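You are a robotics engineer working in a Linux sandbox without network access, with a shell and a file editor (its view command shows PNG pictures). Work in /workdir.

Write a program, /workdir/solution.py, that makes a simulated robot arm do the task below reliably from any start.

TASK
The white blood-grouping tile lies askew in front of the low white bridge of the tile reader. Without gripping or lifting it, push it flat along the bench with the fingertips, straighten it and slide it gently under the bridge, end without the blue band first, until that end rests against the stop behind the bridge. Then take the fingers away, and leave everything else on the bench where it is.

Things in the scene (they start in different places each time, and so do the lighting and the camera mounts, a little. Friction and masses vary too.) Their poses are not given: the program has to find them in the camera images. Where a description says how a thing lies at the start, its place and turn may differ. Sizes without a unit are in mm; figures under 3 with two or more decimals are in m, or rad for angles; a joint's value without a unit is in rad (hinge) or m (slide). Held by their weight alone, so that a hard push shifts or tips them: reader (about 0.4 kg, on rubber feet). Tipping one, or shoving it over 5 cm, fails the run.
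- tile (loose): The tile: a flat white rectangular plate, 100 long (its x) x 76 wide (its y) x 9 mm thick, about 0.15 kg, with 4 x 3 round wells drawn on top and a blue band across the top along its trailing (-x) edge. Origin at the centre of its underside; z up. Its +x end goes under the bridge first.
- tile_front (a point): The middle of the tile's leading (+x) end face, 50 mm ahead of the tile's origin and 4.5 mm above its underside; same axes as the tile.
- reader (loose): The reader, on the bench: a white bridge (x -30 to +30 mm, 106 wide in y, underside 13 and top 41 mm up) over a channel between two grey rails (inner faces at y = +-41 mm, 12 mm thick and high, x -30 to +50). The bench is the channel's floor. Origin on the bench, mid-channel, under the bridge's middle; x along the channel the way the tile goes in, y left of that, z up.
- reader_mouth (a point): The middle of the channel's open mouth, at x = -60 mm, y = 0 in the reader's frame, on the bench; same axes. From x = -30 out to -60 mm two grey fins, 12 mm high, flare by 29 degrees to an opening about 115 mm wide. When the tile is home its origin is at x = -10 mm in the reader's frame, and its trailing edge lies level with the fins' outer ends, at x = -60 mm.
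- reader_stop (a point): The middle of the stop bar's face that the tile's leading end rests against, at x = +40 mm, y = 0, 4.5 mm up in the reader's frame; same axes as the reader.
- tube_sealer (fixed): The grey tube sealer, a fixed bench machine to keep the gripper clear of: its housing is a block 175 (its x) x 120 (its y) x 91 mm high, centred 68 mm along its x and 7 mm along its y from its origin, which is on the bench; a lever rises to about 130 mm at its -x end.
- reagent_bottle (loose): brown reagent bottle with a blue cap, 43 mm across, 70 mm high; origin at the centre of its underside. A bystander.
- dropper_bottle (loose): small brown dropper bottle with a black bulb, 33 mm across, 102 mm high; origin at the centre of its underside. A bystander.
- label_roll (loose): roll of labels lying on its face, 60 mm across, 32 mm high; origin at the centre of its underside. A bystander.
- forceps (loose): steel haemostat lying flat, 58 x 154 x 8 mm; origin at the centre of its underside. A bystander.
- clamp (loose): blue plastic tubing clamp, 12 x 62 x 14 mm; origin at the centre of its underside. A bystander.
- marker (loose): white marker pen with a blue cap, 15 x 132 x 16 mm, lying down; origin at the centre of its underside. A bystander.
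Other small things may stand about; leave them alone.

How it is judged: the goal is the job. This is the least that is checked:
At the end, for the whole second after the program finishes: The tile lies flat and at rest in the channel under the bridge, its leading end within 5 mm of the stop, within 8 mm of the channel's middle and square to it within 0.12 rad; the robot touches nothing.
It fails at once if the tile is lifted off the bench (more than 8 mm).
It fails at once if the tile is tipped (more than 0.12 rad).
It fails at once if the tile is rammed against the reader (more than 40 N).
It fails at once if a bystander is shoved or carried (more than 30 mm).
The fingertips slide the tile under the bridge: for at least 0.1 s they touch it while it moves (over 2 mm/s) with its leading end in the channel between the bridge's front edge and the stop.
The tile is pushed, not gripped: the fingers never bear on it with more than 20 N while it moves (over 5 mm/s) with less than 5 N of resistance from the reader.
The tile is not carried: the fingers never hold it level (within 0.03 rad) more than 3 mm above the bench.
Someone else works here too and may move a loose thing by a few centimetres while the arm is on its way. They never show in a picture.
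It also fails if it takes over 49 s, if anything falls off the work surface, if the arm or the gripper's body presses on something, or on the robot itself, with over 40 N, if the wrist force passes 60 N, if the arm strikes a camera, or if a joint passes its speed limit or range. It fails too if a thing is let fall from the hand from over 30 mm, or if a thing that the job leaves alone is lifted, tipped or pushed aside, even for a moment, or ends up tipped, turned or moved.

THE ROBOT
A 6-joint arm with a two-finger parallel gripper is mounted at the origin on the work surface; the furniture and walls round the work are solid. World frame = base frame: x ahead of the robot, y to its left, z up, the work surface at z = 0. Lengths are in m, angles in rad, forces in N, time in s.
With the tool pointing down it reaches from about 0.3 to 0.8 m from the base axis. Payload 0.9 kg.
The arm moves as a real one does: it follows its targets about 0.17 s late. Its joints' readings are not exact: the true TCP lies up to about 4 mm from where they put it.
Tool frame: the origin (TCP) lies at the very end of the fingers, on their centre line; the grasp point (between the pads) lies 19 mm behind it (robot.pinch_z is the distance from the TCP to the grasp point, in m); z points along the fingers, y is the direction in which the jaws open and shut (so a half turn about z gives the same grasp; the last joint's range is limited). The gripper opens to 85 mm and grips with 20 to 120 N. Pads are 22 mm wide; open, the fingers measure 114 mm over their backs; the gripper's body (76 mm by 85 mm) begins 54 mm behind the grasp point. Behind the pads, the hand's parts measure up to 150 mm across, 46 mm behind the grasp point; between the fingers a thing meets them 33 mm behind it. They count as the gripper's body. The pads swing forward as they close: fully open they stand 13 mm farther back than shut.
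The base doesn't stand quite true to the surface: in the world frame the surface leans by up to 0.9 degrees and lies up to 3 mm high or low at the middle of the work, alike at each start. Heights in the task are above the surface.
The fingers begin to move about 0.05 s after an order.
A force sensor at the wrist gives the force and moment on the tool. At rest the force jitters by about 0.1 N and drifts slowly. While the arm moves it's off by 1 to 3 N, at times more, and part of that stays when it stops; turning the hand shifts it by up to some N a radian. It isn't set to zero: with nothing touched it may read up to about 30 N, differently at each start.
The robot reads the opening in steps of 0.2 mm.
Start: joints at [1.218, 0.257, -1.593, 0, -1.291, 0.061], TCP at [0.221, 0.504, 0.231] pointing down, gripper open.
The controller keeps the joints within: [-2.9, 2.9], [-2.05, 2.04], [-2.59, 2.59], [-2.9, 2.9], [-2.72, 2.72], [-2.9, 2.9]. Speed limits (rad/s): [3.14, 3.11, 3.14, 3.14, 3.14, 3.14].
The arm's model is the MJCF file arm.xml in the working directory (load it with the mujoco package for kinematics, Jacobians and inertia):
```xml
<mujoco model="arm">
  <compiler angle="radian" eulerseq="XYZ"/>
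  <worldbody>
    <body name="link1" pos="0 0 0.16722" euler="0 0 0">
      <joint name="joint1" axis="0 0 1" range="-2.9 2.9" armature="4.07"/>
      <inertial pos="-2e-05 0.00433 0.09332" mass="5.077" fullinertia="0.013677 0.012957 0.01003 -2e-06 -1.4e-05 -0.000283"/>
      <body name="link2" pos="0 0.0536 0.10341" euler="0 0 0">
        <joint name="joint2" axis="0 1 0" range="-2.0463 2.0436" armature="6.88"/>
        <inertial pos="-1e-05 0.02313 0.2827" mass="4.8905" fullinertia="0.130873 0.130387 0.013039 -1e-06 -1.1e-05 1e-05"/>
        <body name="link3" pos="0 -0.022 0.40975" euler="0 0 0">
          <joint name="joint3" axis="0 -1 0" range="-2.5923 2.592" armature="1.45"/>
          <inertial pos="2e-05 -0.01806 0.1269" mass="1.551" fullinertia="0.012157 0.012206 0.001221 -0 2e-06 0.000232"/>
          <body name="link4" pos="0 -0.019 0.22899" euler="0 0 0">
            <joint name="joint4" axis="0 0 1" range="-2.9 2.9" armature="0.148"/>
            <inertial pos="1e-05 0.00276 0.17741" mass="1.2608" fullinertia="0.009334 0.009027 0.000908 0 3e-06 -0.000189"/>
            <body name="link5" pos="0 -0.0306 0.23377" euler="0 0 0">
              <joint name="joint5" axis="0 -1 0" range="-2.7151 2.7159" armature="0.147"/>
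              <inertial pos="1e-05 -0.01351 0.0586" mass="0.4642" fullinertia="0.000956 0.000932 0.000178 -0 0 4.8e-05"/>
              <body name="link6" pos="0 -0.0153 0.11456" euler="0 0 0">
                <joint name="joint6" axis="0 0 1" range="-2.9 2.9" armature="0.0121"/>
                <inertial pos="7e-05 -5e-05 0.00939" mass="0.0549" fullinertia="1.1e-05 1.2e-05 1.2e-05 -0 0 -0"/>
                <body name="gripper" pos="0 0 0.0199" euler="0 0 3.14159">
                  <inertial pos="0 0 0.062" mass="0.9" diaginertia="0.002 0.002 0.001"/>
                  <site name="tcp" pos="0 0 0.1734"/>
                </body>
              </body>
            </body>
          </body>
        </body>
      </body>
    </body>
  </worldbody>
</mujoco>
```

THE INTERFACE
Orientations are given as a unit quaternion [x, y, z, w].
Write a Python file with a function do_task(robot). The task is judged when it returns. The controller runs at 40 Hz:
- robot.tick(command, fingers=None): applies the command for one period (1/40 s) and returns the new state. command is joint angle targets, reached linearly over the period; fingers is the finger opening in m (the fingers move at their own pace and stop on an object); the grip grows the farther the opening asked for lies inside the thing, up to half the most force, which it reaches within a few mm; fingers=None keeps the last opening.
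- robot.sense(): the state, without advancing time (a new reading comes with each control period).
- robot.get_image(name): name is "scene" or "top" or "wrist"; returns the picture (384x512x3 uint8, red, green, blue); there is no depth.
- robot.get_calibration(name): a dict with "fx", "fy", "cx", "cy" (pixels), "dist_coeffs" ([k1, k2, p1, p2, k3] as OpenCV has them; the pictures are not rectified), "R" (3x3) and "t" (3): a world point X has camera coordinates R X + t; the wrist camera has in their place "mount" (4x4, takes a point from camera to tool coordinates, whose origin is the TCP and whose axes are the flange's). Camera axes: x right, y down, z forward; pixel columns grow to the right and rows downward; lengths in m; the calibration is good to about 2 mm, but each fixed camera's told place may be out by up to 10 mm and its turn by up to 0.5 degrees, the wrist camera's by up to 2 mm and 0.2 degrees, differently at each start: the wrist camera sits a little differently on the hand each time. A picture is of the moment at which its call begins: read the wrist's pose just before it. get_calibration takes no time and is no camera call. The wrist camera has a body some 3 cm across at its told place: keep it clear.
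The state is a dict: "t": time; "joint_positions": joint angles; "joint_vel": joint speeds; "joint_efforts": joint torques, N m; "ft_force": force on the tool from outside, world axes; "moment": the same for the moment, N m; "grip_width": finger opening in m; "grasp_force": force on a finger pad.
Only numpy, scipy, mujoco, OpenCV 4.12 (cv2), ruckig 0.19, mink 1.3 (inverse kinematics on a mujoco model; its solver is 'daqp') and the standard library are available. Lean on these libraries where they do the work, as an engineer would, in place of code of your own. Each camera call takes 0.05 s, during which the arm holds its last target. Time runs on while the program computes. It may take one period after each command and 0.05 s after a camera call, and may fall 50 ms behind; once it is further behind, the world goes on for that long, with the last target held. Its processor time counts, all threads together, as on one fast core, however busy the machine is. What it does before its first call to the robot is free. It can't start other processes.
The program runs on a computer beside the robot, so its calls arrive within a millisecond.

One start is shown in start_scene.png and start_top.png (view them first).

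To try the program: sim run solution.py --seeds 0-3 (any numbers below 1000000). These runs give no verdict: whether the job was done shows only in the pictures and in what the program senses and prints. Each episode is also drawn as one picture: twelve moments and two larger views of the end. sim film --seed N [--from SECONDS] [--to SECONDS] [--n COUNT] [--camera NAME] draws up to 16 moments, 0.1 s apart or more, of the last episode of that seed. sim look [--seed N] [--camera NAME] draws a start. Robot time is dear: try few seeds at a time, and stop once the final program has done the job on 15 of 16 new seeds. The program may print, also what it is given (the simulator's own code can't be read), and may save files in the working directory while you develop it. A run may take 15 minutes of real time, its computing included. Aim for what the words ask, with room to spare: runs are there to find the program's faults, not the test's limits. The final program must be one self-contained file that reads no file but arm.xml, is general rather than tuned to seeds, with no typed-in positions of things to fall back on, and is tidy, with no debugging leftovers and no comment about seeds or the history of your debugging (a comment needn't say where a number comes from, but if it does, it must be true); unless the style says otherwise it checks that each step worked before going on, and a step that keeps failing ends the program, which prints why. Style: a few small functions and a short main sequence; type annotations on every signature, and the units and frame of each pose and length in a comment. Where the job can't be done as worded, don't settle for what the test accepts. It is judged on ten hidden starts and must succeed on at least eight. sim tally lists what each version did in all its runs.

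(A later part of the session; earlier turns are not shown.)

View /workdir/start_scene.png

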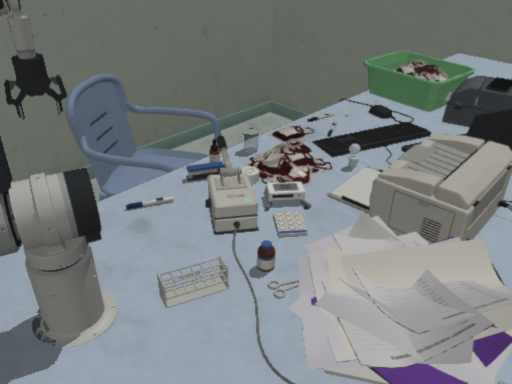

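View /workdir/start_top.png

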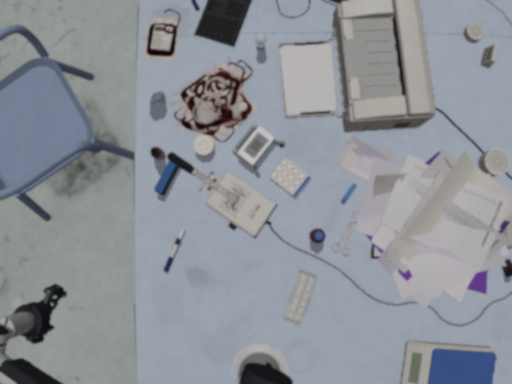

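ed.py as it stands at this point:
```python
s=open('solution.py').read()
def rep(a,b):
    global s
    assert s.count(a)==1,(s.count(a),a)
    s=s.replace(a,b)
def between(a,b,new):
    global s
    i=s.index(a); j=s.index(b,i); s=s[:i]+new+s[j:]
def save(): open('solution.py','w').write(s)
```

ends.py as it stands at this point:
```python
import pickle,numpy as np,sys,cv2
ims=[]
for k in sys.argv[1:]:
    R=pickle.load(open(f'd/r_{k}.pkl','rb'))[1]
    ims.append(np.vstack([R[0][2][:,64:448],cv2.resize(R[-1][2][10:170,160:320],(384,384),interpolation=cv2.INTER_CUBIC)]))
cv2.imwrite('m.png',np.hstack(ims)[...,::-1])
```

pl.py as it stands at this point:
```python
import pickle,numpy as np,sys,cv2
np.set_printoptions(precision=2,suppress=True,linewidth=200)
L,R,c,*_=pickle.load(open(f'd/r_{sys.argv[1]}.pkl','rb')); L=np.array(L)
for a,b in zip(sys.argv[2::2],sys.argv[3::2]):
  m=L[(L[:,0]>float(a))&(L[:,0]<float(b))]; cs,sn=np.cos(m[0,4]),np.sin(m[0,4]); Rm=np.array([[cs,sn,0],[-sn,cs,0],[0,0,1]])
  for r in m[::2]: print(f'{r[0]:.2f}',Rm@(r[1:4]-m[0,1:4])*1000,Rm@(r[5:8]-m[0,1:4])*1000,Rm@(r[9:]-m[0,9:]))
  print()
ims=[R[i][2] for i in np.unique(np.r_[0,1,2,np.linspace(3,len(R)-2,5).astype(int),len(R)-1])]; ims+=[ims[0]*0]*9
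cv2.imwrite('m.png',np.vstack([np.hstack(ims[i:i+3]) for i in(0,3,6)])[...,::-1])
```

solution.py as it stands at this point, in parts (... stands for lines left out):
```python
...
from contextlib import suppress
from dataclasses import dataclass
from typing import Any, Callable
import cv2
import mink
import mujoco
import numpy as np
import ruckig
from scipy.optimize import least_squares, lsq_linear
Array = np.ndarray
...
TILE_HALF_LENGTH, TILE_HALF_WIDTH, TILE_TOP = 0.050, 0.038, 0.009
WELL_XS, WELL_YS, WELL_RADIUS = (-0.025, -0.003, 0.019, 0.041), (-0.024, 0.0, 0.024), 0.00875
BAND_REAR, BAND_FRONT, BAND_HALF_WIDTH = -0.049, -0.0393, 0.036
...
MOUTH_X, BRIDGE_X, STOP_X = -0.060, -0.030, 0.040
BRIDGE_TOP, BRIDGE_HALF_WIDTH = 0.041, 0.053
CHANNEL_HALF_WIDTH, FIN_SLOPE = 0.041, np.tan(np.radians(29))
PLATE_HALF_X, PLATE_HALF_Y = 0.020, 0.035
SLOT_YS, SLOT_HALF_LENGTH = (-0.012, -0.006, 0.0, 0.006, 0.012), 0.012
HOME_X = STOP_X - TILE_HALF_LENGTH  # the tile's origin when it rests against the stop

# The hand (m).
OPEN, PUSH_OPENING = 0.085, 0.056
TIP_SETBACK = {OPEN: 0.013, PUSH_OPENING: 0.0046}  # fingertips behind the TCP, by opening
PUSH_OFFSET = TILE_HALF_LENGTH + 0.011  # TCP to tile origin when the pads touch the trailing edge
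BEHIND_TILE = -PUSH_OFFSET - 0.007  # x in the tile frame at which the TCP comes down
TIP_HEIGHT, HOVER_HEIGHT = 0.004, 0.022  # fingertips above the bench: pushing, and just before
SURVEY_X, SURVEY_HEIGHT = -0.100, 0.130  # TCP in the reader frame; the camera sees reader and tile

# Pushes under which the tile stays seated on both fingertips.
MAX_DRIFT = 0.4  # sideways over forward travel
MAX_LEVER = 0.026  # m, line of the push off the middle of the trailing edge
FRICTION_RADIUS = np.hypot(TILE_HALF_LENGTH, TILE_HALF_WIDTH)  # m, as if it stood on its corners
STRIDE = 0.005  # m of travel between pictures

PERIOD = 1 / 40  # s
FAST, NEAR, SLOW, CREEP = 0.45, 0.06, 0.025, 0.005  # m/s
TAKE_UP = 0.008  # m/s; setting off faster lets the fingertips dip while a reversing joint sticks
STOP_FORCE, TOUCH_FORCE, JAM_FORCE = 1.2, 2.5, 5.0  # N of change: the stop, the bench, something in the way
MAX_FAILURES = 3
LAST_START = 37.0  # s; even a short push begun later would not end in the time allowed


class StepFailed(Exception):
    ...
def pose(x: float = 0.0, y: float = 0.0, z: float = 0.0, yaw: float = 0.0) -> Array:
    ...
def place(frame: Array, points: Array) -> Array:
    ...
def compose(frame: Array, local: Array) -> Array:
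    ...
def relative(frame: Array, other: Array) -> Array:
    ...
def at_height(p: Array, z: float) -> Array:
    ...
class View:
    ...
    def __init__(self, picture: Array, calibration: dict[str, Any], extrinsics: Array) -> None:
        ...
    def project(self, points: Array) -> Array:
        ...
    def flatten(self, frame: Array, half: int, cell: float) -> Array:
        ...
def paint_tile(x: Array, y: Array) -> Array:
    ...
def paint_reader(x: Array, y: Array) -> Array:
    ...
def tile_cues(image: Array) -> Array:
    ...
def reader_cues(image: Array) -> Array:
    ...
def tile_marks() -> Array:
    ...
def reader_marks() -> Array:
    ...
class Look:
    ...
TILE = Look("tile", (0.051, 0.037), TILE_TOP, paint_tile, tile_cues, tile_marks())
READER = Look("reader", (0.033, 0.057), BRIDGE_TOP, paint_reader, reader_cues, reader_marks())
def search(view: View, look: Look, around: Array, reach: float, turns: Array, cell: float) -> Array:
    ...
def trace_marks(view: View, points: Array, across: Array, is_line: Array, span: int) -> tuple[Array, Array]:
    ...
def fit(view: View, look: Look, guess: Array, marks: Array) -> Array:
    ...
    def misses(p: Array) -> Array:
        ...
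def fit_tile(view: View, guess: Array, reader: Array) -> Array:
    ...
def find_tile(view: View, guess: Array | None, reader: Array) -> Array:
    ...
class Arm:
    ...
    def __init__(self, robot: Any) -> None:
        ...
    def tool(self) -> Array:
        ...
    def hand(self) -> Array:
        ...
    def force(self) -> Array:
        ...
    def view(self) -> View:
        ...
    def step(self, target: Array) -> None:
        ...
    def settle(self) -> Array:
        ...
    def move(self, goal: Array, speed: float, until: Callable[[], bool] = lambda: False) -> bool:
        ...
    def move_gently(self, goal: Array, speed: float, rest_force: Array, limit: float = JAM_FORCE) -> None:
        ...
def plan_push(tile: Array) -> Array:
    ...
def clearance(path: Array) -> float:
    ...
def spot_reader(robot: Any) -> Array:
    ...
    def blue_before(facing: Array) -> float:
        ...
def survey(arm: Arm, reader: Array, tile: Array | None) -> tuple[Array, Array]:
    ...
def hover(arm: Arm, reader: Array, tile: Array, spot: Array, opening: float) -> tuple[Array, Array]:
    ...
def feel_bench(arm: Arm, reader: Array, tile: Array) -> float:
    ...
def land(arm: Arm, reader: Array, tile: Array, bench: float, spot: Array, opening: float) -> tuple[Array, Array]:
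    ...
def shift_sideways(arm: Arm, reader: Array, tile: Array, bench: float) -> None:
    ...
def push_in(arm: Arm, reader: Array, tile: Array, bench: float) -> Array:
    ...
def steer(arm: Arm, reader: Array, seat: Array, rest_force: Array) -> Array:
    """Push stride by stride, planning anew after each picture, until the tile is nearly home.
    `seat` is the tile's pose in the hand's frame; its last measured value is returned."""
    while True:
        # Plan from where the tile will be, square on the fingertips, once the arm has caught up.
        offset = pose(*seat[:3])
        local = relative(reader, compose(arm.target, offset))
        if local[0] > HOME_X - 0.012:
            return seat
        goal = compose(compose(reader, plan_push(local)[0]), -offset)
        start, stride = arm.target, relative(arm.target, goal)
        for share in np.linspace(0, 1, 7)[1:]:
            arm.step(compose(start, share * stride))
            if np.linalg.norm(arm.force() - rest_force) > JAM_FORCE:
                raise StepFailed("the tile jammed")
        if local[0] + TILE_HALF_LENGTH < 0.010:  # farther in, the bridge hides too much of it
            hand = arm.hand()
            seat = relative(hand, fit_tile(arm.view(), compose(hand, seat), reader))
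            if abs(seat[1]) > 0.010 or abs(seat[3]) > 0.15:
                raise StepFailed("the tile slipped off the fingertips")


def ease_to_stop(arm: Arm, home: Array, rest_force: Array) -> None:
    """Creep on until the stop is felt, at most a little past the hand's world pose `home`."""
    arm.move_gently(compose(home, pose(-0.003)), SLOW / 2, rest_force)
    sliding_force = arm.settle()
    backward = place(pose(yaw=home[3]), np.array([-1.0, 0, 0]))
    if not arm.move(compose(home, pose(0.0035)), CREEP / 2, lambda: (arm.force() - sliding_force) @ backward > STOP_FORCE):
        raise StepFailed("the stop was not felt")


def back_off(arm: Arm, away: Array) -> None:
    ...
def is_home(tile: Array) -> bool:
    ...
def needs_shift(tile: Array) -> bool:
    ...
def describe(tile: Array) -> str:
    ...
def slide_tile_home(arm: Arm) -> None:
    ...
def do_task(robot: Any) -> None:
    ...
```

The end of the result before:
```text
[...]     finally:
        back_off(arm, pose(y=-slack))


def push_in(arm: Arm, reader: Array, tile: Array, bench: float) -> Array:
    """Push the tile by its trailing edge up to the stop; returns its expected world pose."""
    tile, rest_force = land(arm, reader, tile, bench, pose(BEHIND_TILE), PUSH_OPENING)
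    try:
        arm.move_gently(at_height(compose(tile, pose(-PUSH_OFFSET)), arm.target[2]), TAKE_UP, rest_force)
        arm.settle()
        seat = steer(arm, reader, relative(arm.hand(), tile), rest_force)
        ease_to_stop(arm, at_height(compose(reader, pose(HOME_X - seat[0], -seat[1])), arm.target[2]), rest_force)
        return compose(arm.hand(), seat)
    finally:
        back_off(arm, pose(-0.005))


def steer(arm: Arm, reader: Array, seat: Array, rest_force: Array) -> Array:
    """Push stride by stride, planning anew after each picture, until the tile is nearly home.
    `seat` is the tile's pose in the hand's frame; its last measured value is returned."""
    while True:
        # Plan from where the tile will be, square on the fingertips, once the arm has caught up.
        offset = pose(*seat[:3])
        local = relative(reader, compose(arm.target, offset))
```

```bash
cd /workdir; sim run solution.py --seeds 100-107
```

```text
seed 100: ran (34.63 s, 0.28 s of it while the program computed)
  peaks (forces smoothed over 0.04 s; joint_speed as a share of its limit): {'wrist_N': 8.05, 'joint_speed': 0.37}
  printed:
    The tile lies 119.4 mm from the stop, 1.7 mm off the axis, turned 0.242 rad.
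    The tile lies 119.5 mm from the stop, 1.8 mm off the axis, turned 0.245 rad.
    Step failed: the tile jammed.
    The tile lies 89.9 mm from the stop, 4.1 mm off the axis, turned 0.069 rad.
    The tile is home: -0.8 mm from the stop, -0.4 mm off the axis, turned -0.006 rad.
seed 101: ran (27.45 s, 0.15 s of it while the program computed)
  peaks (forces smoothed over 0.04 s; joint_speed as a share of its limit): {'wrist_N': 6.63, 'joint_speed': 0.37}
  printed:
    The tile lies 131.2 mm from the stop, 14.5 mm off the axis, turned -0.085 rad.
    The tile lies 131.2 mm from the stop, 14.3 mm off the axis, turned -0.084 rad.
    The tile is home: -0.3 mm from the stop, -0.0 mm off the axis, turned -0.009 rad.
seed 102: ran (26.47 s, 0.15 s of it while the program computed)
  peaks (forces smoothed over 0.04 s; joint_speed as a share of its limit): {'wrist_N': 6.23, 'joint_speed': 0.37}
  printed:
    The tile lies 124.2 mm from the stop, -4.1 mm off the axis, turned 0.038 rad.
    The tile lies 124.2 mm from the stop, -4.2 mm off the axis, turned 0.039 rad.
    The tile is home: -0.1 mm from the stop, -0.3 mm off the axis, turned -0.003 rad.
seed 103: ran (27.05 s, 0.15 s of it while the program computed)
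  peaks (forces smoothed over 0.04 s; joint_speed as a share of its limit): {'wrist_N': 6.9, 'joint_speed': 0.37}
  printed:
    The tile lies 125.8 mm from the stop, -9.3 mm off the axis, turned -0.026 rad.
    The tile lies 125.8 mm from the stop, -9.3 mm off the axis, turned -0.028 rad.
    The tile is home: -1.0 mm from the stop, -0.3 mm off the axis, turned -0.007 rad.
seed 104: ran (27.37 s, 0.14 s of it while the program computed)
  peaks (forces smoothed over 0.04 s; joint_speed as a share of its limit): {'wrist_N': 6.57, 'joint_speed': 0.37}
  printed:
    The tile lies 130.0 mm from the stop, 8.1 mm off the axis, turned -0.058 rad.
    The tile lies 130.2 mm from the stop, 8.0 mm off the axis, turned -0.058 rad.
    The tile is home: -0.8 mm from the stop, -0.2 mm off the axis, turned 0.001 rad.
seed 105: ran (27.12 s, 0.2 s of it while the program computed)
  peaks (forces smoothed over 0.04 s; joint_speed as a share of its limit): {'wrist_N': 5.97, 'joint_speed': 0.37}
  printed:
    The tile lies 129.5 mm from the stop, -13.8 mm off the axis, turned 0.020 rad.
    The tile lies 129.5 mm from the stop, -13.9 mm off the axis, turned 0.022 rad.
    The tile is home: -0.6 mm from the stop, 0.3 mm off the axis, turned -0.008 rad.
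seed 106: ran (27.42 s, 0.22 s of it while the program computed)
  peaks (forces smoothed over 0.04 s; joint_speed as a share of its limit): {'wrist_N': 6.92, 'joint_speed': 0.37}
  printed:
    The tile lies 130.2 mm from the stop, 16.5 mm off the axis, turned -0.107 rad.
    The tile lies 130.0 mm from the stop, 16.5 mm off the axis, turned -0.106 rad.
    The tile is home: -0.7 mm from the stop, 0.2 mm off the axis, turned 0.001 rad.
seed 107: ran (34.65 s, 0.23 s of it while the program computed)
  peaks (forces smoothed over 0.04 s; joint_speed as a share of its limit): {'wrist_N': 6.94, 'joint_speed': 0.37}
  printed:
    The tile lies 127.7 mm from the stop, -18.8 mm off the axis, turned 0.289 rad.
    The tile lies 127.5 mm from the stop, -18.8 mm off the axis, turned 0.291 rad.
    Step failed: the tile jammed.
    The tile lies 58.0 mm from the stop, -0.2 mm off the axis, turned 0.020 rad.
    The tile is home: -0.3 mm from the stop, 0.2 mm off the axis, turned -0.004 rad.
seed 100 drawn, picture: /workdir/pics/film_21_100.png
seed 101 drawn, picture: /workdir/pics/film_21_101.png
seed 102 drawn, picture: /workdir/pics/film_21_102.png
seed 103 drawn, picture: /workdir/pics/film_21_103.png
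seed 104 drawn, picture: /workdir/pics/film_21_104.png
seed 105 drawn, picture: /workdir/pics/film_21_105.png
seed 106 drawn, picture: /workdir/pics/film_21_106.png
seed 107 drawn, picture: /workdir/pics/film_21_107.png
8 run
```

```bash
cd /workdir; cat > mklog.py <<'E'
s=open('solution.py').read()
open('logged.py','w').write(s+'''
import pickle
LOG,REC,SEAT=[],[],[]
_step,_do,_steer=Arm.step,do_task,steer
def step(self,t):
    _step(self,t); s=self.robot.sense(); LOG.append(np.r_[s['t'],t,self.hand(),self.force(),self.asked.q,s['joint_positions']])
Arm.step=step
def steer(arm,reader,seat,f):
    t0=arm.robot.sense()['t']
    try: return _steer(arm,reader,seat,f)
    finally:
        m=np.array([r for r in LOG if r[0]>t0]); dz=(m[:,7]-m[:,3])*1e3
        print('steer',round(t0,2),round(m[-1,0],2),'dz',dz.min().round(1),dz.max().round(1),'F',np.linalg.norm(m[:,9:12]-f,axis=1).max().round(1)); SEAT.append((t0,m,reader,f))
Arm.step=step
def do_task(robot):
    _do(robot); k='%.4f'%robot.get_calibration('top')['t'][0]; print(k); pickle.dump(SEAT,open(f'd/s_{k}.pkl','wb'))
''')
E
python mklog.py; sim run logged.py --seeds 100,107; python - <<'E'
import pickle,glob,numpy as np
from solution import *
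np.set_printoptions(precision=1,suppress=True,linewidth=220)
for f in glob.glob('d/s_*'):
    t0,m,reader,F=pickle.load(open(f,'rb'))[0]; print(f)
    for r in m[::-1][::2][::-1][-30:]: print(f'{r[0]:.2f}',relative(reader,r[1:5])*1e3,relative(reader,r[5:9])*1e3,place(pose(yaw=-reader[3]),r[9:12]-F),(r[12:15]-m[0,12:15])*1e3,(r[18:21]-m[0,12:15])*1e3)
E
```

```text
seed 100: ran (34.53 s, 0.28 s of it while the program computed)
  peaks (forces smoothed over 0.04 s; joint_speed as a share of its limit): {'wrist_N': 8.06, 'joint_speed': 0.37}
  printed:
    The tile lies 119.4 mm from the stop, 1.7 mm off the axis, turned 0.242 rad.
    The tile lies 119.5 mm from the stop, 1.7 mm off the axis, turned 0.245 rad.
    steer 16.04 17.29 dz -1.4 1.8 F 5.9
    Step failed: the tile jammed.
    The tile lies 89.1 mm from the stop, 4.0 mm off the axis, turned 0.067 rad.
    steer 25.13 28.13 dz -0.1 0.1 F 1.8
    The tile is home: -0.8 mm from the stop, -0.5 mm off the axis, turned -0.006 rad.
    -0.0357
seed 107: ran (34.71 s, 0.28 s of it while the program computed)
  peaks (forces smoothed over 0.04 s; joint_speed as a share of its limit): {'wrist_N': 6.92, 'joint_speed': 0.37}
  printed:
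    The tile lies 127.7 mm from the stop, -19.0 mm off the axis, turned 0.290 rad.
    The tile lies 127.6 mm from the stop, -18.9 mm off the axis, turned 0.292 rad.
    steer 16.53 19.36 dz -2.2 1.6 F 5.4
    Step failed: the tile jammed.
    The tile lies 57.9 mm from the stop, -0.4 mm off the axis, turned 0.020 rad.
    steer 26.81 28.61 dz -0.2 0.1 F 1.1
    The tile is home: -0.2 mm from the stop, 0.5 mm off the axis, turned -0.006 rad.
    0.0101
seed 100 drawn, picture: /workdir/pics/film_23_100.png
seed 107 drawn, picture: /workdir/pics/film_23_107.png
2 run
d/s_-0.0357.pkl
16.09 [-187.1  -10.7    0.   227.5] [-188.6  -12.9   -0.1  246.6] [ 0.3 -0.5 -0. ] [ 2.3 -0.9 -1.5] [-2.4  0.9  0.9]
16.14 [-185.7   -8.5    0.   208.1] [-188.3  -12.7   -0.1  242.2] [-0.  -0.5  0.3] [ 6.9 -2.7 -4.4] [-1.8  0.9  0.9]
16.19 [-184.3   -6.3    0.   188.7] [-187.6  -12.2   -0.1  233.5] [-0.5 -0.7  0.1] [11.5 -4.5 -7.2] [-0.   0.8  0.9]
16.29 [-182.8   -4.6    0.   172. ] [-185.1  -10.3   -0.2  210.5] [-0.1 -0.4  1. ] [15.7 -5.5 -8.8] [5.8 0.8 0.5]
16.34 [-181.3   -2.9    0.   155.3] [-184.4   -8.5   -0.7  199.2] [ 0.3 -0.5  0.9] [ 19.9  -6.5 -10.3] [ 8.9  0.8 -1.1]
16.39 [-179.8   -1.1    0.   138.6] [-183.8   -6.6   -1.2  186.4] [-0.1 -0.4  0.6] [ 24.1  -7.4 -11.8] [12.   0.3 -3.3]
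16.49 [-178.2   -0.3    0.   127.6] [-181.9   -3.3   -1.4  161.2] [ 0.4 -0.4  0.4] [ 27.4  -7.  -11.1] [18.7 -1.4 -6.4]
16.54 [-176.6    0.6    0.   116.7] [-180.9   -2.1   -1.3  150.7] [ 0.1 -0.6 -0.2] [ 30.7  -6.5 -10.4] [21.6 -2.2 -7.6]
16.59 [-175.     1.4    0.   105.8] [-179.8   -1.1   -1.2  140.3] [ 0.3 -0.2 -0.1] [34.1 -6.  -9.6] [24.3 -3.1 -8.6]
16.69 [-173.4    1.8    0.    98. ] [-177.2    0.4   -0.7  121.8] [-0.2 -0.5 -0.1] [36.8 -4.8 -7.6] [29.8 -4.2 -9. ]
16.74 [-171.7    2.2    0.    90.3] [-176.1    1.    -0.5  114.3] [-0.1 -0.4 -0.4] [39.6 -3.5 -5.7] [32.1 -4.4 -8.9]
16.79 [-170.1    2.5    0.    82.6] [-175.2    1.7   -0.5  106.8] [-0.2 -0.4 -0.1] [42.3 -2.3 -3.6] [34.2 -4.5 -8.9]
16.89 [-168.5    2.4    0.    77.8] [-173.3    3.1   -0.6   93.7] [-0.  -0.  -0.5] [44.6 -0.3 -0.5] [38.7 -4.4 -8.9]
16.94 [-166.8    2.4    0.    73.1] [-172.3    3.5   -0.4   88.8] [-0.3  0.5 -0.3] [46.8  1.6  2.6] [40.6 -4.5 -8.5]
16.99 [-165.2    2.3    0.    68.3] [-170.7    3.1    0.3   83.9] [-0.2  0.3 -0.3] [49.   3.6  5.7] [42.4 -4.5 -6.4]
17.09 [-163.5    1.9    0.    65.8] [-166.8    1.7    1.7   75.5] [-0.1  0.1  0.3] [50.8  6.   9.6] [46.1 -3.2 -0.2]
17.14 [-161.8    1.5    0.    63.3] [-165.6    1.5    1.8   72.5] [-0.3  0.3  0.5] [52.6  8.5 13.5] [47.7 -1.5  2.7]
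17.19 [-160.2    1.1    0.    60.7] [-164.5    1.5    1.5   69.7] [-1.1  0.3  1.8] [54.5 10.9 17.5] [49.1  0.8  5.6]
17.29 [-158.5    0.6    0.    58.2] [-162.2    1.1    1.1   64.8] [-1.7  0.5  5.6] [56.2 13.4 21.4] [51.9  5.7 12.3]
d/s_0.0101.pkl
17.41 [-175.8  -19.8    0.8  179.6] [-179.7  -22.5    0.7  201.2] [-0.4 -0.3  0.3] [ 42.8 -13.6 -22.3] [ 34.8 -11.1 -18.7]
17.46 [-174.2  -18.6    0.8  171. ] [-178.6  -21.8    0.7  194.9] [-0.4 -0.5  0.1] [ 46.2 -14.4 -23.8] [ 37.1 -11.8 -19.8]
17.56 [-172.6  -17.5    0.8  162.2] [-176.1  -19.9    0.7  181. ] [-0.3 -0.3 -0. ] [ 49.5 -15.3 -25.1] [ 42.3 -13.3 -22.1]
17.61 [-171.   -16.3    0.8  153.3] [-174.9  -19.1    0.8  175.3] [-0.7 -0.5  0. ] [ 52.9 -16.  -26.4] [ 44.8 -14.  -23.1]
17.66 [-169.4  -15.2    0.8  144.4] [-173.8  -18.4    0.8  168.7] [-1.  -0.3 -0.2] [ 56.2 -16.8 -27.7] [ 47.  -14.6 -24.1]
17.76 [-167.8  -14.1    0.8  135.4] [-171.3  -16.6    0.8  154.7] [-0.7 -0.3 -0.5] [ 59.6 -17.6 -28.9] [ 52.4 -15.9 -26.2]
17.81 [-166.2  -13.     0.8  126.3] [-170.1  -15.8    0.8  148.8] [-1.1 -0.2 -0.7] [ 63.  -18.3 -30. ] [ 54.8 -16.5 -27.1]
17.86 [-164.6  -11.9    0.8  117.2] [-169.1  -15.     0.8  142.2] [-1.3 -0.4 -0.6] [ 66.3 -19.  -31.2] [ 57.1 -17.  -28. ]
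17.96 [-163.   -10.8    0.8  108. ] [-166.5  -13.2    0.8  127.8] [-0.3 -0.2 -0.8] [ 69.7 -19.6 -32.2] [ 62.5 -18.1 -29.8]
18.01 [-161.4   -9.7    0.8   98.7] [-165.3  -12.4    0.8  121.7] [-0.7  0.  -0.4] [ 73.1 -20.2 -33.2] [ 64.9 -18.7 -30.7]
18.06 [-159.7   -8.6    0.8   89.5] [-164.2  -11.7    0.8  114.9] [-0.3 -0.1 -0.6] [ 76.5 -20.8 -34.2] [ 67.3 -19.1 -31.4]
18.16 [-158.1   -7.6    0.8   80.4] [-161.7   -9.9    0.8  100.3] [-0.3 -0.3 -0.4] [ 79.8 -21.3 -35. ] [ 72.6 -20.1 -33. ]
18.21 [-156.5   -6.6    0.8   71.5] [-160.5   -9.2    0.8   94.1] [-0.6 -0.4 -0.6] [ 83.2 -21.7 -35.7] [ 75.  -20.5 -33.7]
18.26 [-154.8   -5.6    0.8   62.6] [-159.3   -8.4    0.8   87.5] [-0.7 -0.4 -0.4] [ 86.5 -22.1 -36.3] [ 77.5 -20.9 -34.3]
18.36 [-153.2   -4.7    0.8   54.3] [-156.8   -6.9    0.8   73.1] [-0.5  0.1 -0.2] [ 89.8 -22.4 -36.7] [ 82.7 -21.6 -35.5]
18.41 [-151.5   -3.9    0.8   46.8] [-155.6   -6.1    0.8   67.2] [-0.6 -0.  -0.5] [ 93.  -22.4 -36.8] [ 85.1 -21.9 -36. ]
18.46 [-149.9   -3.1    0.8   39.3] [-154.4   -5.5    0.9   61. ] [-0.2  0.  -0.7] [ 96.3 -22.5 -36.9] [ 87.4 -22.2 -36.3]
18.56 [-148.2   -2.4    0.8   33. ] [-151.8   -4.1    0.8   48.6] [-0.2 -0.2 -0.5] [ 99.4 -22.3 -36.6] [ 92.6 -22.3 -36.7]
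18.61 [-146.6   -1.9    0.8   28. ] [-150.6   -3.6    0.8   43.6] [-0.4  0.1 -0.6] [102.4 -21.9 -35.9] [ 94.9 -22.4 -36.7]
18.66 [-144.9   -1.3    0.8   22.9] [-149.5   -3.     0.9   38.6] [-1.   0.3 -0.3] [105.4 -21.4 -35.2] [ 97.  -22.4 -36.7]
18.76 [-143.2   -0.9    0.8   19. ] [-147.    -1.8    0.8   29.5] [-0.8 -0.1 -0.3] [108.3 -20.8 -34.1] [101.9 -22.4 -36.8]
18.81 [-141.6   -0.6    0.8   16.1] [-145.9   -1.2    0.8   26.2] [-0.5 -0.7  0. ] [111.1 -19.9 -32.8] [104.1 -22.4 -36.8]
18.86 [-139.9   -0.3    0.8   13.3] [-144.9   -0.8    0.8   22.9] [-0.6 -0.3 -0.5] [113.9 -19.1 -31.4] [106.1 -22.4 -36.8]
18.96 [-138.2   -0.     0.8   11. ] [-142.5    0.3    0.9   17.5] [-0.8  0.1 -0.3] [116.6 -18.1 -29.8] [110.7 -22.4 -36.7]
19.01 [-136.6    0.2    0.8    9.4] [-141.2    0.4    1.2   15.4] [-0.5 -0.1 -0.2] [119.3 -17.  -28. ] [112.7 -22.4 -35.7]
19.06 [-134.9    0.4    0.8    7.7] [-139.6   -0.1    1.8   13.5] [-0.5 -0.3  0.1] [122.  -15.9 -26.2] [114.6 -22.4 -33.9]
19.16 [-133.2    0.5    0.8    5.8] [-136.5   -0.6    2.5   10.2] [-1.1 -0.2 -0. ] [124.6 -14.7 -24.2] [118.9 -20.9 -29.7]
19.21 [-131.6    0.5    0.8    3.7] [-135.4   -0.4    2.2    9. ] [-1.1 -0.7  0.8] [127.1 -13.3 -21.9] [120.8 -19.4 -28. ]
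19.26 [-129.9    0.6    0.8    1.7] [-134.3   -0.2    2.     7.4] [-1.7 -0.5  3.1] [129.7 -12.  -19.7] [122.6 -18.  -26.2]
19.36 [-128.2    0.6    0.8    0.3] [-131.7   -0.2    1.8    4.1] [-1.2 -0.2  5.3] [132.1 -10.6 -17.4] [126.5 -15.2 -22.1]
```

```bash
cd /workdir; python - <<'E'
from ed import *
rep("= 0.004, 0.022","= 0.003, 0.022")
rep('''        for share in np.linspace(0, 1, 7)[1:]:
''','''        speed = STEER if local[0] + TILE_HALF_LENGTH < BRIDGE_X + 0.010 else 2 * STEER
        for share in np.linspace(0, 1, round(STRIDE / speed / PERIOD) + 1)[1:]:
''')
rep("TAKE_UP = 0.008  # m/s; setting off faster lets the fingertips dip while a reversing joint sticks","# While a reversing joint sticks, the fingertips stray up or down: the faster the move, the farther.\nTAKE_UP, STEER = 0.008, 0.014  # m/s: setting off near the bench, and pushing along a curve")
rep("home, pose(-0.003)), SLOW / 2","home, pose(-0.003)), STEER")
save()
E
rm d/s_*; python mklog.py; sim run logged.py --seeds 100,107,2
```

```text
seed 100: ran (29.49 s, 0.17 s of it while the program computed)
  peaks (forces smoothed over 0.04 s; joint_speed as a share of its limit): {'wrist_N': 6.44, 'joint_speed': 0.37}
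  printed:
    The tile lies 119.3 mm from the stop, 1.7 mm off the axis, turned 0.243 rad.
    The tile lies 119.5 mm from the stop, 1.7 mm off the axis, turned 0.244 rad.
    steer 16.37 23.22 dz -1.3 1.4 F 2.1
    The tile is home: -0.7 mm from the stop, -0.3 mm off the axis, turned -0.004 rad.
    -0.0357
seed 107: ran (30.43 s, 0.16 s of it while the program computed)
  peaks (forces smoothed over 0.04 s; joint_speed as a share of its limit): {'wrist_N': 5.87, 'joint_speed': 0.37}
  printed:
    The tile lies 127.7 mm from the stop, -19.0 mm off the axis, turned 0.290 rad.
    The tile lies 127.5 mm from the stop, -19.0 mm off the axis, turned 0.293 rad.
    steer 16.66 24.31 dz -1.9 1.4 F 1.8
    The tile is home: 0.1 mm from the stop, 0.3 mm off the axis, turned -0.009 rad.
    0.0101
seed 2: ran (30.7 s, 0.2 s of it while the program computed)
  peaks (forces smoothed over 0.04 s; joint_speed as a share of its limit): {'wrist_N': 6.54, 'joint_speed': 0.37}
  printed:
    The tile lies 126.0 mm from the stop, 6.6 mm off the axis, turned -0.272 rad.
    The tile lies 125.9 mm from the stop, 6.9 mm off the axis, turned -0.273 rad.
    steer 16.9 24.38 dz -0.1 0.1 F 1.5
    The tile is home: -0.3 mm from the stop, -0.2 mm off the axis, turned 0.000 rad.
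    0.0206
seed 2 drawn, picture: /workdir/pics/film_26_2.png
seed 100 drawn, picture: /workdir/pics/film_26_100.png
seed 107 drawn, picture: /workdir/pics/film_26_107.png
3 run
```

```bash
cd /workdir; sim run solution.py --seeds 200-215 | grep -v drawn; sim tally
```

```text
seed 200: ran (30.17 s, 0.2 s of it while the program computed)
  peaks (forces smoothed over 0.04 s; joint_speed as a share of its limit): {'wrist_N': 5.54, 'joint_speed': 0.37}
  printed:
    The tile lies 128.4 mm from the stop, 5.1 mm off the axis, turned 0.153 rad.
    The tile lies 128.2 mm from the stop, 4.9 mm off the axis, turned 0.156 rad.
    The tile is home: -0.3 mm from the stop, 0.4 mm off the axis, turned 0.000 rad.
seed 201: ran (29.72 s, 0.15 s of it while the program computed)
  peaks (forces smoothed over 0.04 s; joint_speed as a share of its limit): {'wrist_N': 6.27, 'joint_speed': 0.37}
  printed:
    The tile lies 124.3 mm from the stop, -1.3 mm off the axis, turned 0.021 rad.
    The tile lies 124.1 mm from the stop, -1.9 mm off the axis, turned 0.025 rad.
    The tile is home: -0.2 mm from the stop, -0.2 mm off the axis, turned -0.008 rad.
seed 202: ran (30.83 s, 0.13 s of it while the program computed)
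  peaks (forces smoothed over 0.04 s; joint_speed as a share of its limit): {'wrist_N': 5.97, 'joint_speed': 0.37}
  printed:
    The tile lies 131.2 mm from the stop, -4.6 mm off the axis, turned 0.196 rad.
    The tile lies 131.1 mm from the stop, -4.3 mm off the axis, turned 0.197 rad.
    The tile is home: -0.3 mm from the stop, 0.2 mm off the axis, turned 0.002 rad.
seed 203: ran (30.19 s, 0.19 s of it while the program computed)
  peaks (forces smoothed over 0.04 s; joint_speed as a share of its limit): {'wrist_N': 6.5, 'joint_speed': 0.37}
  printed:
    The tile lies 130.9 mm from the stop, 12.2 mm off the axis, turned -0.040 rad.
    The tile lies 131.2 mm from the stop, 12.0 mm off the axis, turned -0.040 rad.
    The tile is home: -0.3 mm from the stop, 0.0 mm off the axis, turned 0.005 rad.
seed 204: ran (31.2 s, 0.12 s of it while the program computed)
  peaks (forces smoothed over 0.04 s; joint_speed as a share of its limit): {'wrist_N': 6.71, 'joint_speed': 0.37}
  printed:
    The tile lies 137.0 mm from the stop, -14.4 mm off the axis, turned -0.140 rad.
    The tile lies 137.0 mm from the stop, -14.3 mm off the axis, turned -0.140 rad.
    The tile is home: 0.2 mm from the stop, 0.3 mm off the axis, turned 0.001 rad.
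seed 205: ran (38.66 s, 0.28 s of it while the program computed)
  peaks (forces smoothed over 0.04 s; joint_speed as a share of its limit): {'wrist_N': 5.65, 'joint_speed': 0.37}
  printed:
    The tile lies 129.5 mm from the stop, -16.9 mm off the axis, turned -0.249 rad.
    The tile lies 129.5 mm from the stop, -17.0 mm off the axis, turned -0.249 rad.
    The tile lies 121.1 mm from the stop, 12.8 mm off the axis, turned -0.249 rad.
    The tile is home: 0.1 mm from the stop, -0.3 mm off the axis, turned -0.001 rad.
seed 206: ran (29.33 s, 0.13 s of it while the program computed)
  peaks (forces smoothed over 0.04 s; joint_speed as a share of its limit): {'wrist_N': 5.94, 'joint_speed': 0.37}
  printed:
    The tile lies 121.1 mm from the stop, -17.9 mm off the axis, turned 0.213 rad.
    The tile lies 121.0 mm from the stop, -17.9 mm off the axis, turned 0.213 rad.
    The tile is home: -0.8 mm from the stop, -0.1 mm off the axis, turned -0.004 rad.
seed 207: ran (29.43 s, 0.13 s of it while the program computed)
  peaks (forces smoothed over 0.04 s; joint_speed as a share of its limit): {'wrist_N': 6.32, 'joint_speed': 0.37}
  printed:
    The tile lies 122.4 mm from the stop, -3.0 mm off the axis, turned -0.133 rad.
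    The tile lies 122.4 mm from the stop, -3.2 mm off the axis, turned -0.133 rad.
    The tile is home: -0.4 mm from the stop, -0.0 mm off the axis, turned -0.005 rad.
seed 208: ran (38.28 s, 0.31 s of it while the program computed)
  peaks (forces smoothed over 0.04 s; joint_speed as a share of its limit): {'wrist_N': 6.0, 'joint_speed': 0.37}
  printed:
    The tile lies 119.7 mm from the stop, 9.8 mm off the axis, turned 0.262 rad.
    The tile lies 119.6 mm from the stop, 9.9 mm off the axis, turned 0.261 rad.
    The tile lies 114.3 mm from the stop, -14.1 mm off the axis, turned 0.256 rad.
    The tile is home: -0.6 mm from the stop, -0.3 mm off the axis, turned -0.000 rad.
seed 209: ran (31.0 s, 0.17 s of it while the program computed)
  peaks (forces smoothed over 0.04 s; joint_speed as a share of its limit): {'wrist_N': 6.65, 'joint_speed': 0.37}
  printed:
    The tile lies 134.4 mm from the stop, 6.8 mm off the axis, turned 0.125 rad.
    The tile lies 134.1 mm from the stop, 7.2 mm off the axis, turned 0.123 rad.
    The tile is home: -0.4 mm from the stop, -0.2 mm off the axis, turned -0.005 rad.
seed 210: ran (30.97 s, 0.22 s of it while the program computed)
  peaks (forces smoothed over 0.04 s; joint_speed as a share of its limit): {'wrist_N': 6.66, 'joint_speed': 0.37}
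  printed:
    The tile lies 132.5 mm from the stop, 16.2 mm off the axis, turned -0.041 rad.
    The tile lies 132.3 mm from the stop, 16.4 mm off the axis, turned -0.043 rad.
    The tile is home: -0.4 mm from the stop, 0.1 mm off the axis, turned 0.003 rad.
seed 211: ran (39.31 s, 0.33 s of it while the program computed)
  peaks (forces smoothed over 0.04 s; joint_speed as a share of its limit): {'wrist_N': 5.19, 'joint_speed': 0.37}
  printed:
    The tile lies 135.0 mm from the stop, 9.3 mm off the axis, turned 0.289 rad.
    The tile lies 135.0 mm from the stop, 9.4 mm off the axis, turned 0.289 rad.
    The tile lies 128.4 mm from the stop, -14.2 mm off the axis, turned 0.284 rad.
    The tile is home: -0.1 mm from the stop, -0.2 mm off the axis, turned 0.000 rad.
seed 212: ran (31.17 s, 0.12 s of it while the program computed)
  peaks (forces smoothed over 0.04 s; joint_speed as a share of its limit): {'wrist_N': 5.54, 'joint_speed': 0.37}
  printed:
    The tile lies 134.0 mm from the stop, -16.6 mm off the axis, turned 0.076 rad.
    The tile lies 133.7 mm from the stop, -16.4 mm off the axis, turned 0.076 rad.
    The tile is home: -0.5 mm from the stop, 0.1 mm off the axis, turned -0.005 rad.
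seed 213: ran (30.62 s, 0.15 s of it while the program computed)
  peaks (forces smoothed over 0.04 s; joint_speed as a share of its limit): {'wrist_N': 6.76, 'joint_speed': 0.37}
  printed:
    The tile lies 129.6 mm from the stop, 10.9 mm off the axis, turned -0.252 rad.
    The tile lies 129.6 mm from the stop, 10.9 mm off the axis, turned -0.252 rad.
    The tile is home: -1.0 mm from the stop, 0.2 mm off the axis, turned 0.002 rad.
seed 214: ran (30.48 s, 0.13 s of it while the program computed)
  peaks (forces smoothed over 0.04 s; joint_speed as a share of its limit): {'wrist_N': 6.65, 'joint_speed': 0.37}
  printed:
    The tile lies 128.3 mm from the stop, 10.7 mm off the axis, turned -0.293 rad.
    The tile lies 128.2 mm from the stop, 10.6 mm off the axis, turned -0.293 rad.
    The tile is home: -0.4 mm from the stop, -0.1 mm off the axis, turned -0.001 rad.
seed 215: ran (30.88 s, 0.18 s of it while the program computed)
  peaks (forces smoothed over 0.04 s; joint_speed as a share of its limit): {'wrist_N': 6.8, 'joint_speed': 0.37}
  printed:
    The tile lies 134.0 mm from the stop, 8.4 mm off the axis, turned -0.185 rad.
    The tile lies 133.9 mm from the stop, 8.7 mm off the axis, turned -0.193 rad.
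    The tile is home: -0.2 mm from the stop, 0.1 mm off the axis, turned 0.001 rad.
16 run
version 1, probe.py: 1 runs, on seeds 0; peak wrist force 0 N, highest fall 0 mm, largest shift of a thing to be left alone 0 mm
version 2, probe.py: 2 runs, on seeds 0,4; peak wrist force 1 N, highest fall 0 mm, largest shift of a thing to be left alone 0 mm
version 3, solution.py: 1 runs, on seeds 0; peak wrist force 7 N, highest fall 0 mm, largest shift of a thing to be left alone 0 mm
version 4, solution.py: 4 runs, on seeds 1-4; peak wrist force 8 N, highest fall 0 mm, largest shift of a thing to be left alone 0 mm
version 5, test_shift.py: 2 runs, on seeds 2,5; peak wrist force 7 N, highest fall 0 mm, largest shift of a thing to be left alone 0 mm
version 6, jt.py: 1 runs, on seeds 5; peak wrist force 1 N, highest fall 0 mm, largest shift of a thing to be left alone 0 mm
version 7, test_shift.py: 2 runs, on seeds 5,7; peak wrist force 7 N, highest fall 0 mm, largest shift of a thing to be left alone 0 mm
version 8, solution.py: 8 runs, on seeds 100-107; peak wrist force 8 N, highest fall 0 mm, largest shift of a thing to be left alone 0 mm
version 9, logged.py: 2 runs, on seeds 100,107; peak wrist force 8 N, highest fall 0 mm, largest shift of a thing to be left alone 0 mm
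version 10, logged.py: 3 runs, on seeds 2,100,107; peak wrist force 6 N, highest fall 0 mm, largest shift of a thing to be left alone 0 mm
version 11, solution.py as it stands: 16 runs, on seeds 200-215; peak wrist force 7 N, highest fall 0 mm, largest shift of a thing to be left alone 0 mm
```

```bash
cd /workdir; python - <<'E'
import cv2,glob,numpy as np
ims=[cv2.imread(glob.glob(f'pics/film_*_{s}.png')[0])[680:920,170:410] for s in range(200,216)]
cv2.imwrite('m.png',cv2.resize(np.vstack([np.hstack(ims[i:i+4]) for i in range(0,16,4)]),None,fx=1.4,fy=1.4))
E
sim film --seed 208 --from 15 --to 36 --n 12 --camera wrist; sed -n 1,62p solution.py; grep -n -i "dbg\|seed\|pickle" solution.py
```

View /workdir/m.png

```text
picture: /workdir/pics/part_0_208.png
"""Slide the blood-grouping tile under the reader's bridge with the fingertips.

The top camera says roughly where the reader is; the wrist camera then measures reader and tile.
Two fingertips, held apart, push on the tile's trailing edge and steer it into the channel.

Units are m, rad, N and s. A pose is [x, y, z, yaw], in the world frame unless said otherwise.
The hand always points down; its pose is the TCP's, and its x axis is the way it pushes.
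"""
from contextlib import suppress
from dataclasses import dataclass
from typing import Any, Callable

import cv2
import mink
import mujoco
import numpy as np
import ruckig
from scipy.optimize import least_squares, lsq_linear

Array = np.ndarray
cv2.setNumThreads(1)

# The tile (m, tile frame). The markings were measured in wrist pictures.
TILE_HALF_LENGTH, TILE_HALF_WIDTH, TILE_TOP = 0.050, 0.038, 0.009
WELL_XS, WELL_YS, WELL_RADIUS = (-0.025, -0.003, 0.019, 0.041), (-0.024, 0.0, 0.024), 0.00875
BAND_REAR, BAND_FRONT, BAND_HALF_WIDTH = -0.049, -0.0393, 0.036

# The reader (m, reader frame). The grey plate on the bridge was measured in wrist pictures.
MOUTH_X, BRIDGE_X, STOP_X = -0.060, -0.030, 0.040
BRIDGE_TOP, BRIDGE_HALF_WIDTH = 0.041, 0.053
CHANNEL_HALF_WIDTH, FIN_SLOPE = 0.041, np.tan(np.radians(29))
PLATE_HALF_X, PLATE_HALF_Y = 0.020, 0.035
SLOT_YS, SLOT_HALF_LENGTH = (-0.012, -0.006, 0.0, 0.006, 0.012), 0.012
HOME_X = STOP_X - TILE_HALF_LENGTH  # the tile's origin when it rests against the stop

# The hand (m).
OPEN, PUSH_OPENING = 0.085, 0.056
TIP_SETBACK = {OPEN: 0.013, PUSH_OPENING: 0.0046}  # fingertips behind the TCP, by opening
PUSH_OFFSET = TILE_HALF_LENGTH + 0.011  # TCP to tile origin when the pads touch the trailing edge
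BEHIND_TILE = -PUSH_OFFSET - 0.007  # x in the tile frame at which the TCP comes down
TIP_HEIGHT, HOVER_HEIGHT = 0.003, 0.022  # fingertips above the bench: pushing, and just before
SURVEY_X, SURVEY_HEIGHT = -0.100, 0.130  # TCP in the reader frame; the camera sees reader and tile

# Pushes under which the tile stays seated on both fingertips.
MAX_DRIFT = 0.4  # sideways over forward travel
MAX_LEVER = 0.026  # m, line of the push off the middle of the trailing edge
FRICTION_RADIUS = np.hypot(TILE_HALF_LENGTH, TILE_HALF_WIDTH)  # m, as if it stood on its corners
STRIDE = 0.005  # m of travel between pictures

PERIOD = 1 / 40  # s
FAST, NEAR, SLOW, CREEP = 0.45, 0.06, 0.025, 0.005  # m/s
# While a reversing joint sticks, the fingertips stray up or down: the faster the move, the farther.
TAKE_UP, STEER = 0.008, 0.014  # m/s: setting off near the bench, and pushing along a curve
STOP_FORCE, TOUCH_FORCE, JAM_FORCE = 1.2, 2.5, 5.0  # N of change: the stop, the bench, something in the way
MAX_FAILURES = 3
LAST_START = 37.0  # s; even a short push begun later would not end in the time allowed


class StepFailed(Exception):
    """A step did not work; the message says why."""
```

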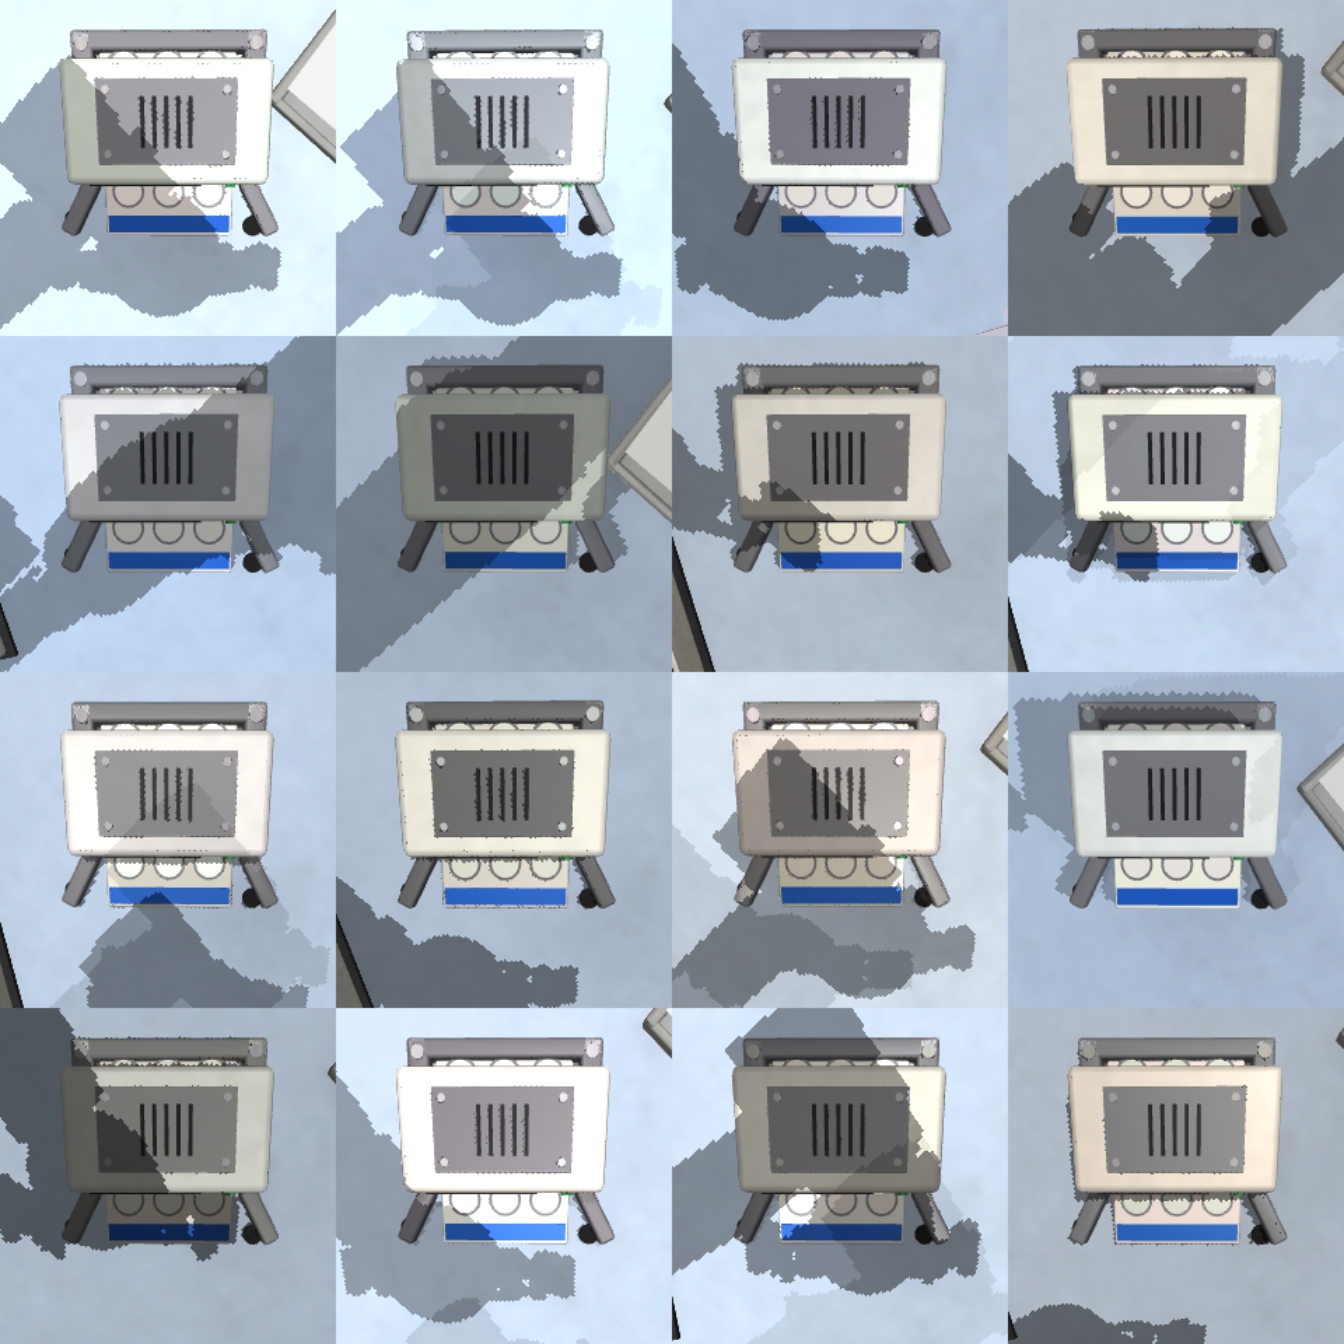

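View /workdir/pics/part_0_208.png

```bash
cd /workdir; rm -rf d __pycache__ probe.py rect.py vis.py t[1-5].py ed.py pl.py ends.py mk.py mklog.py logged.py jt.py dev.py test_shift.py m.png m0.png m2.png; ls; sim tally | tail -1
```

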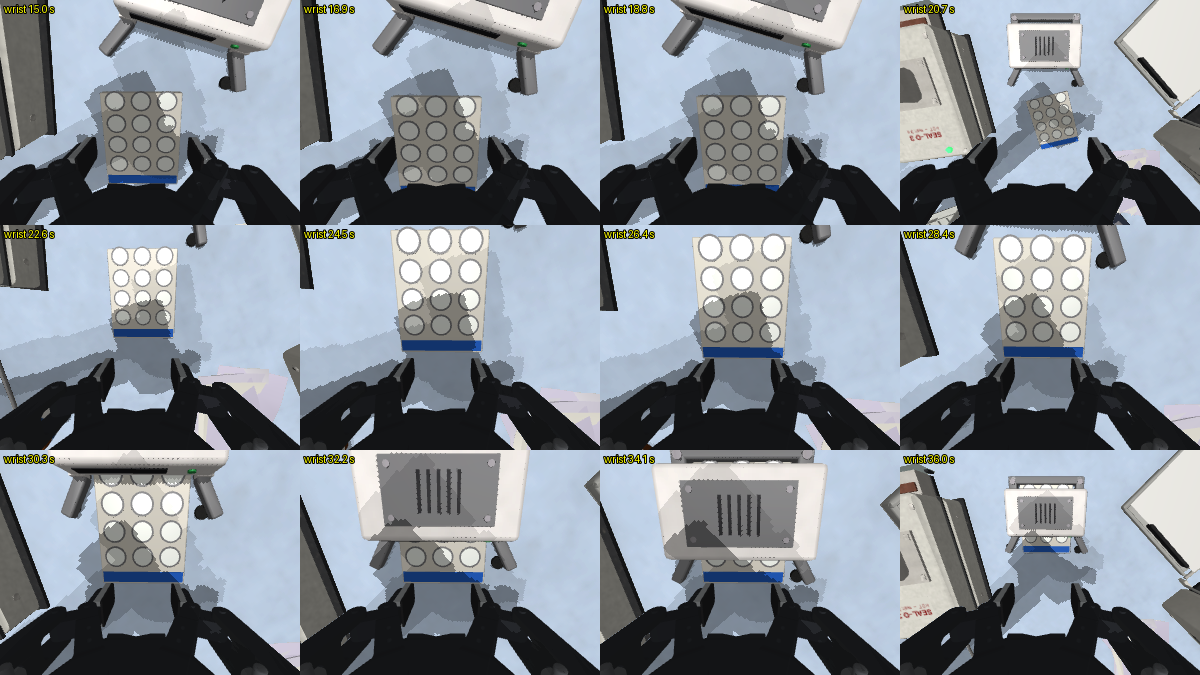

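```text
arm.xml
pics
solution.py
start_scene.png
start_top.png
version 11, solution.py as it stands: 16 runs, on seeds 200-215; peak wrist force 7 N, highest fall 0 mm, largest shift of a thing to be left alone 0 mm
```

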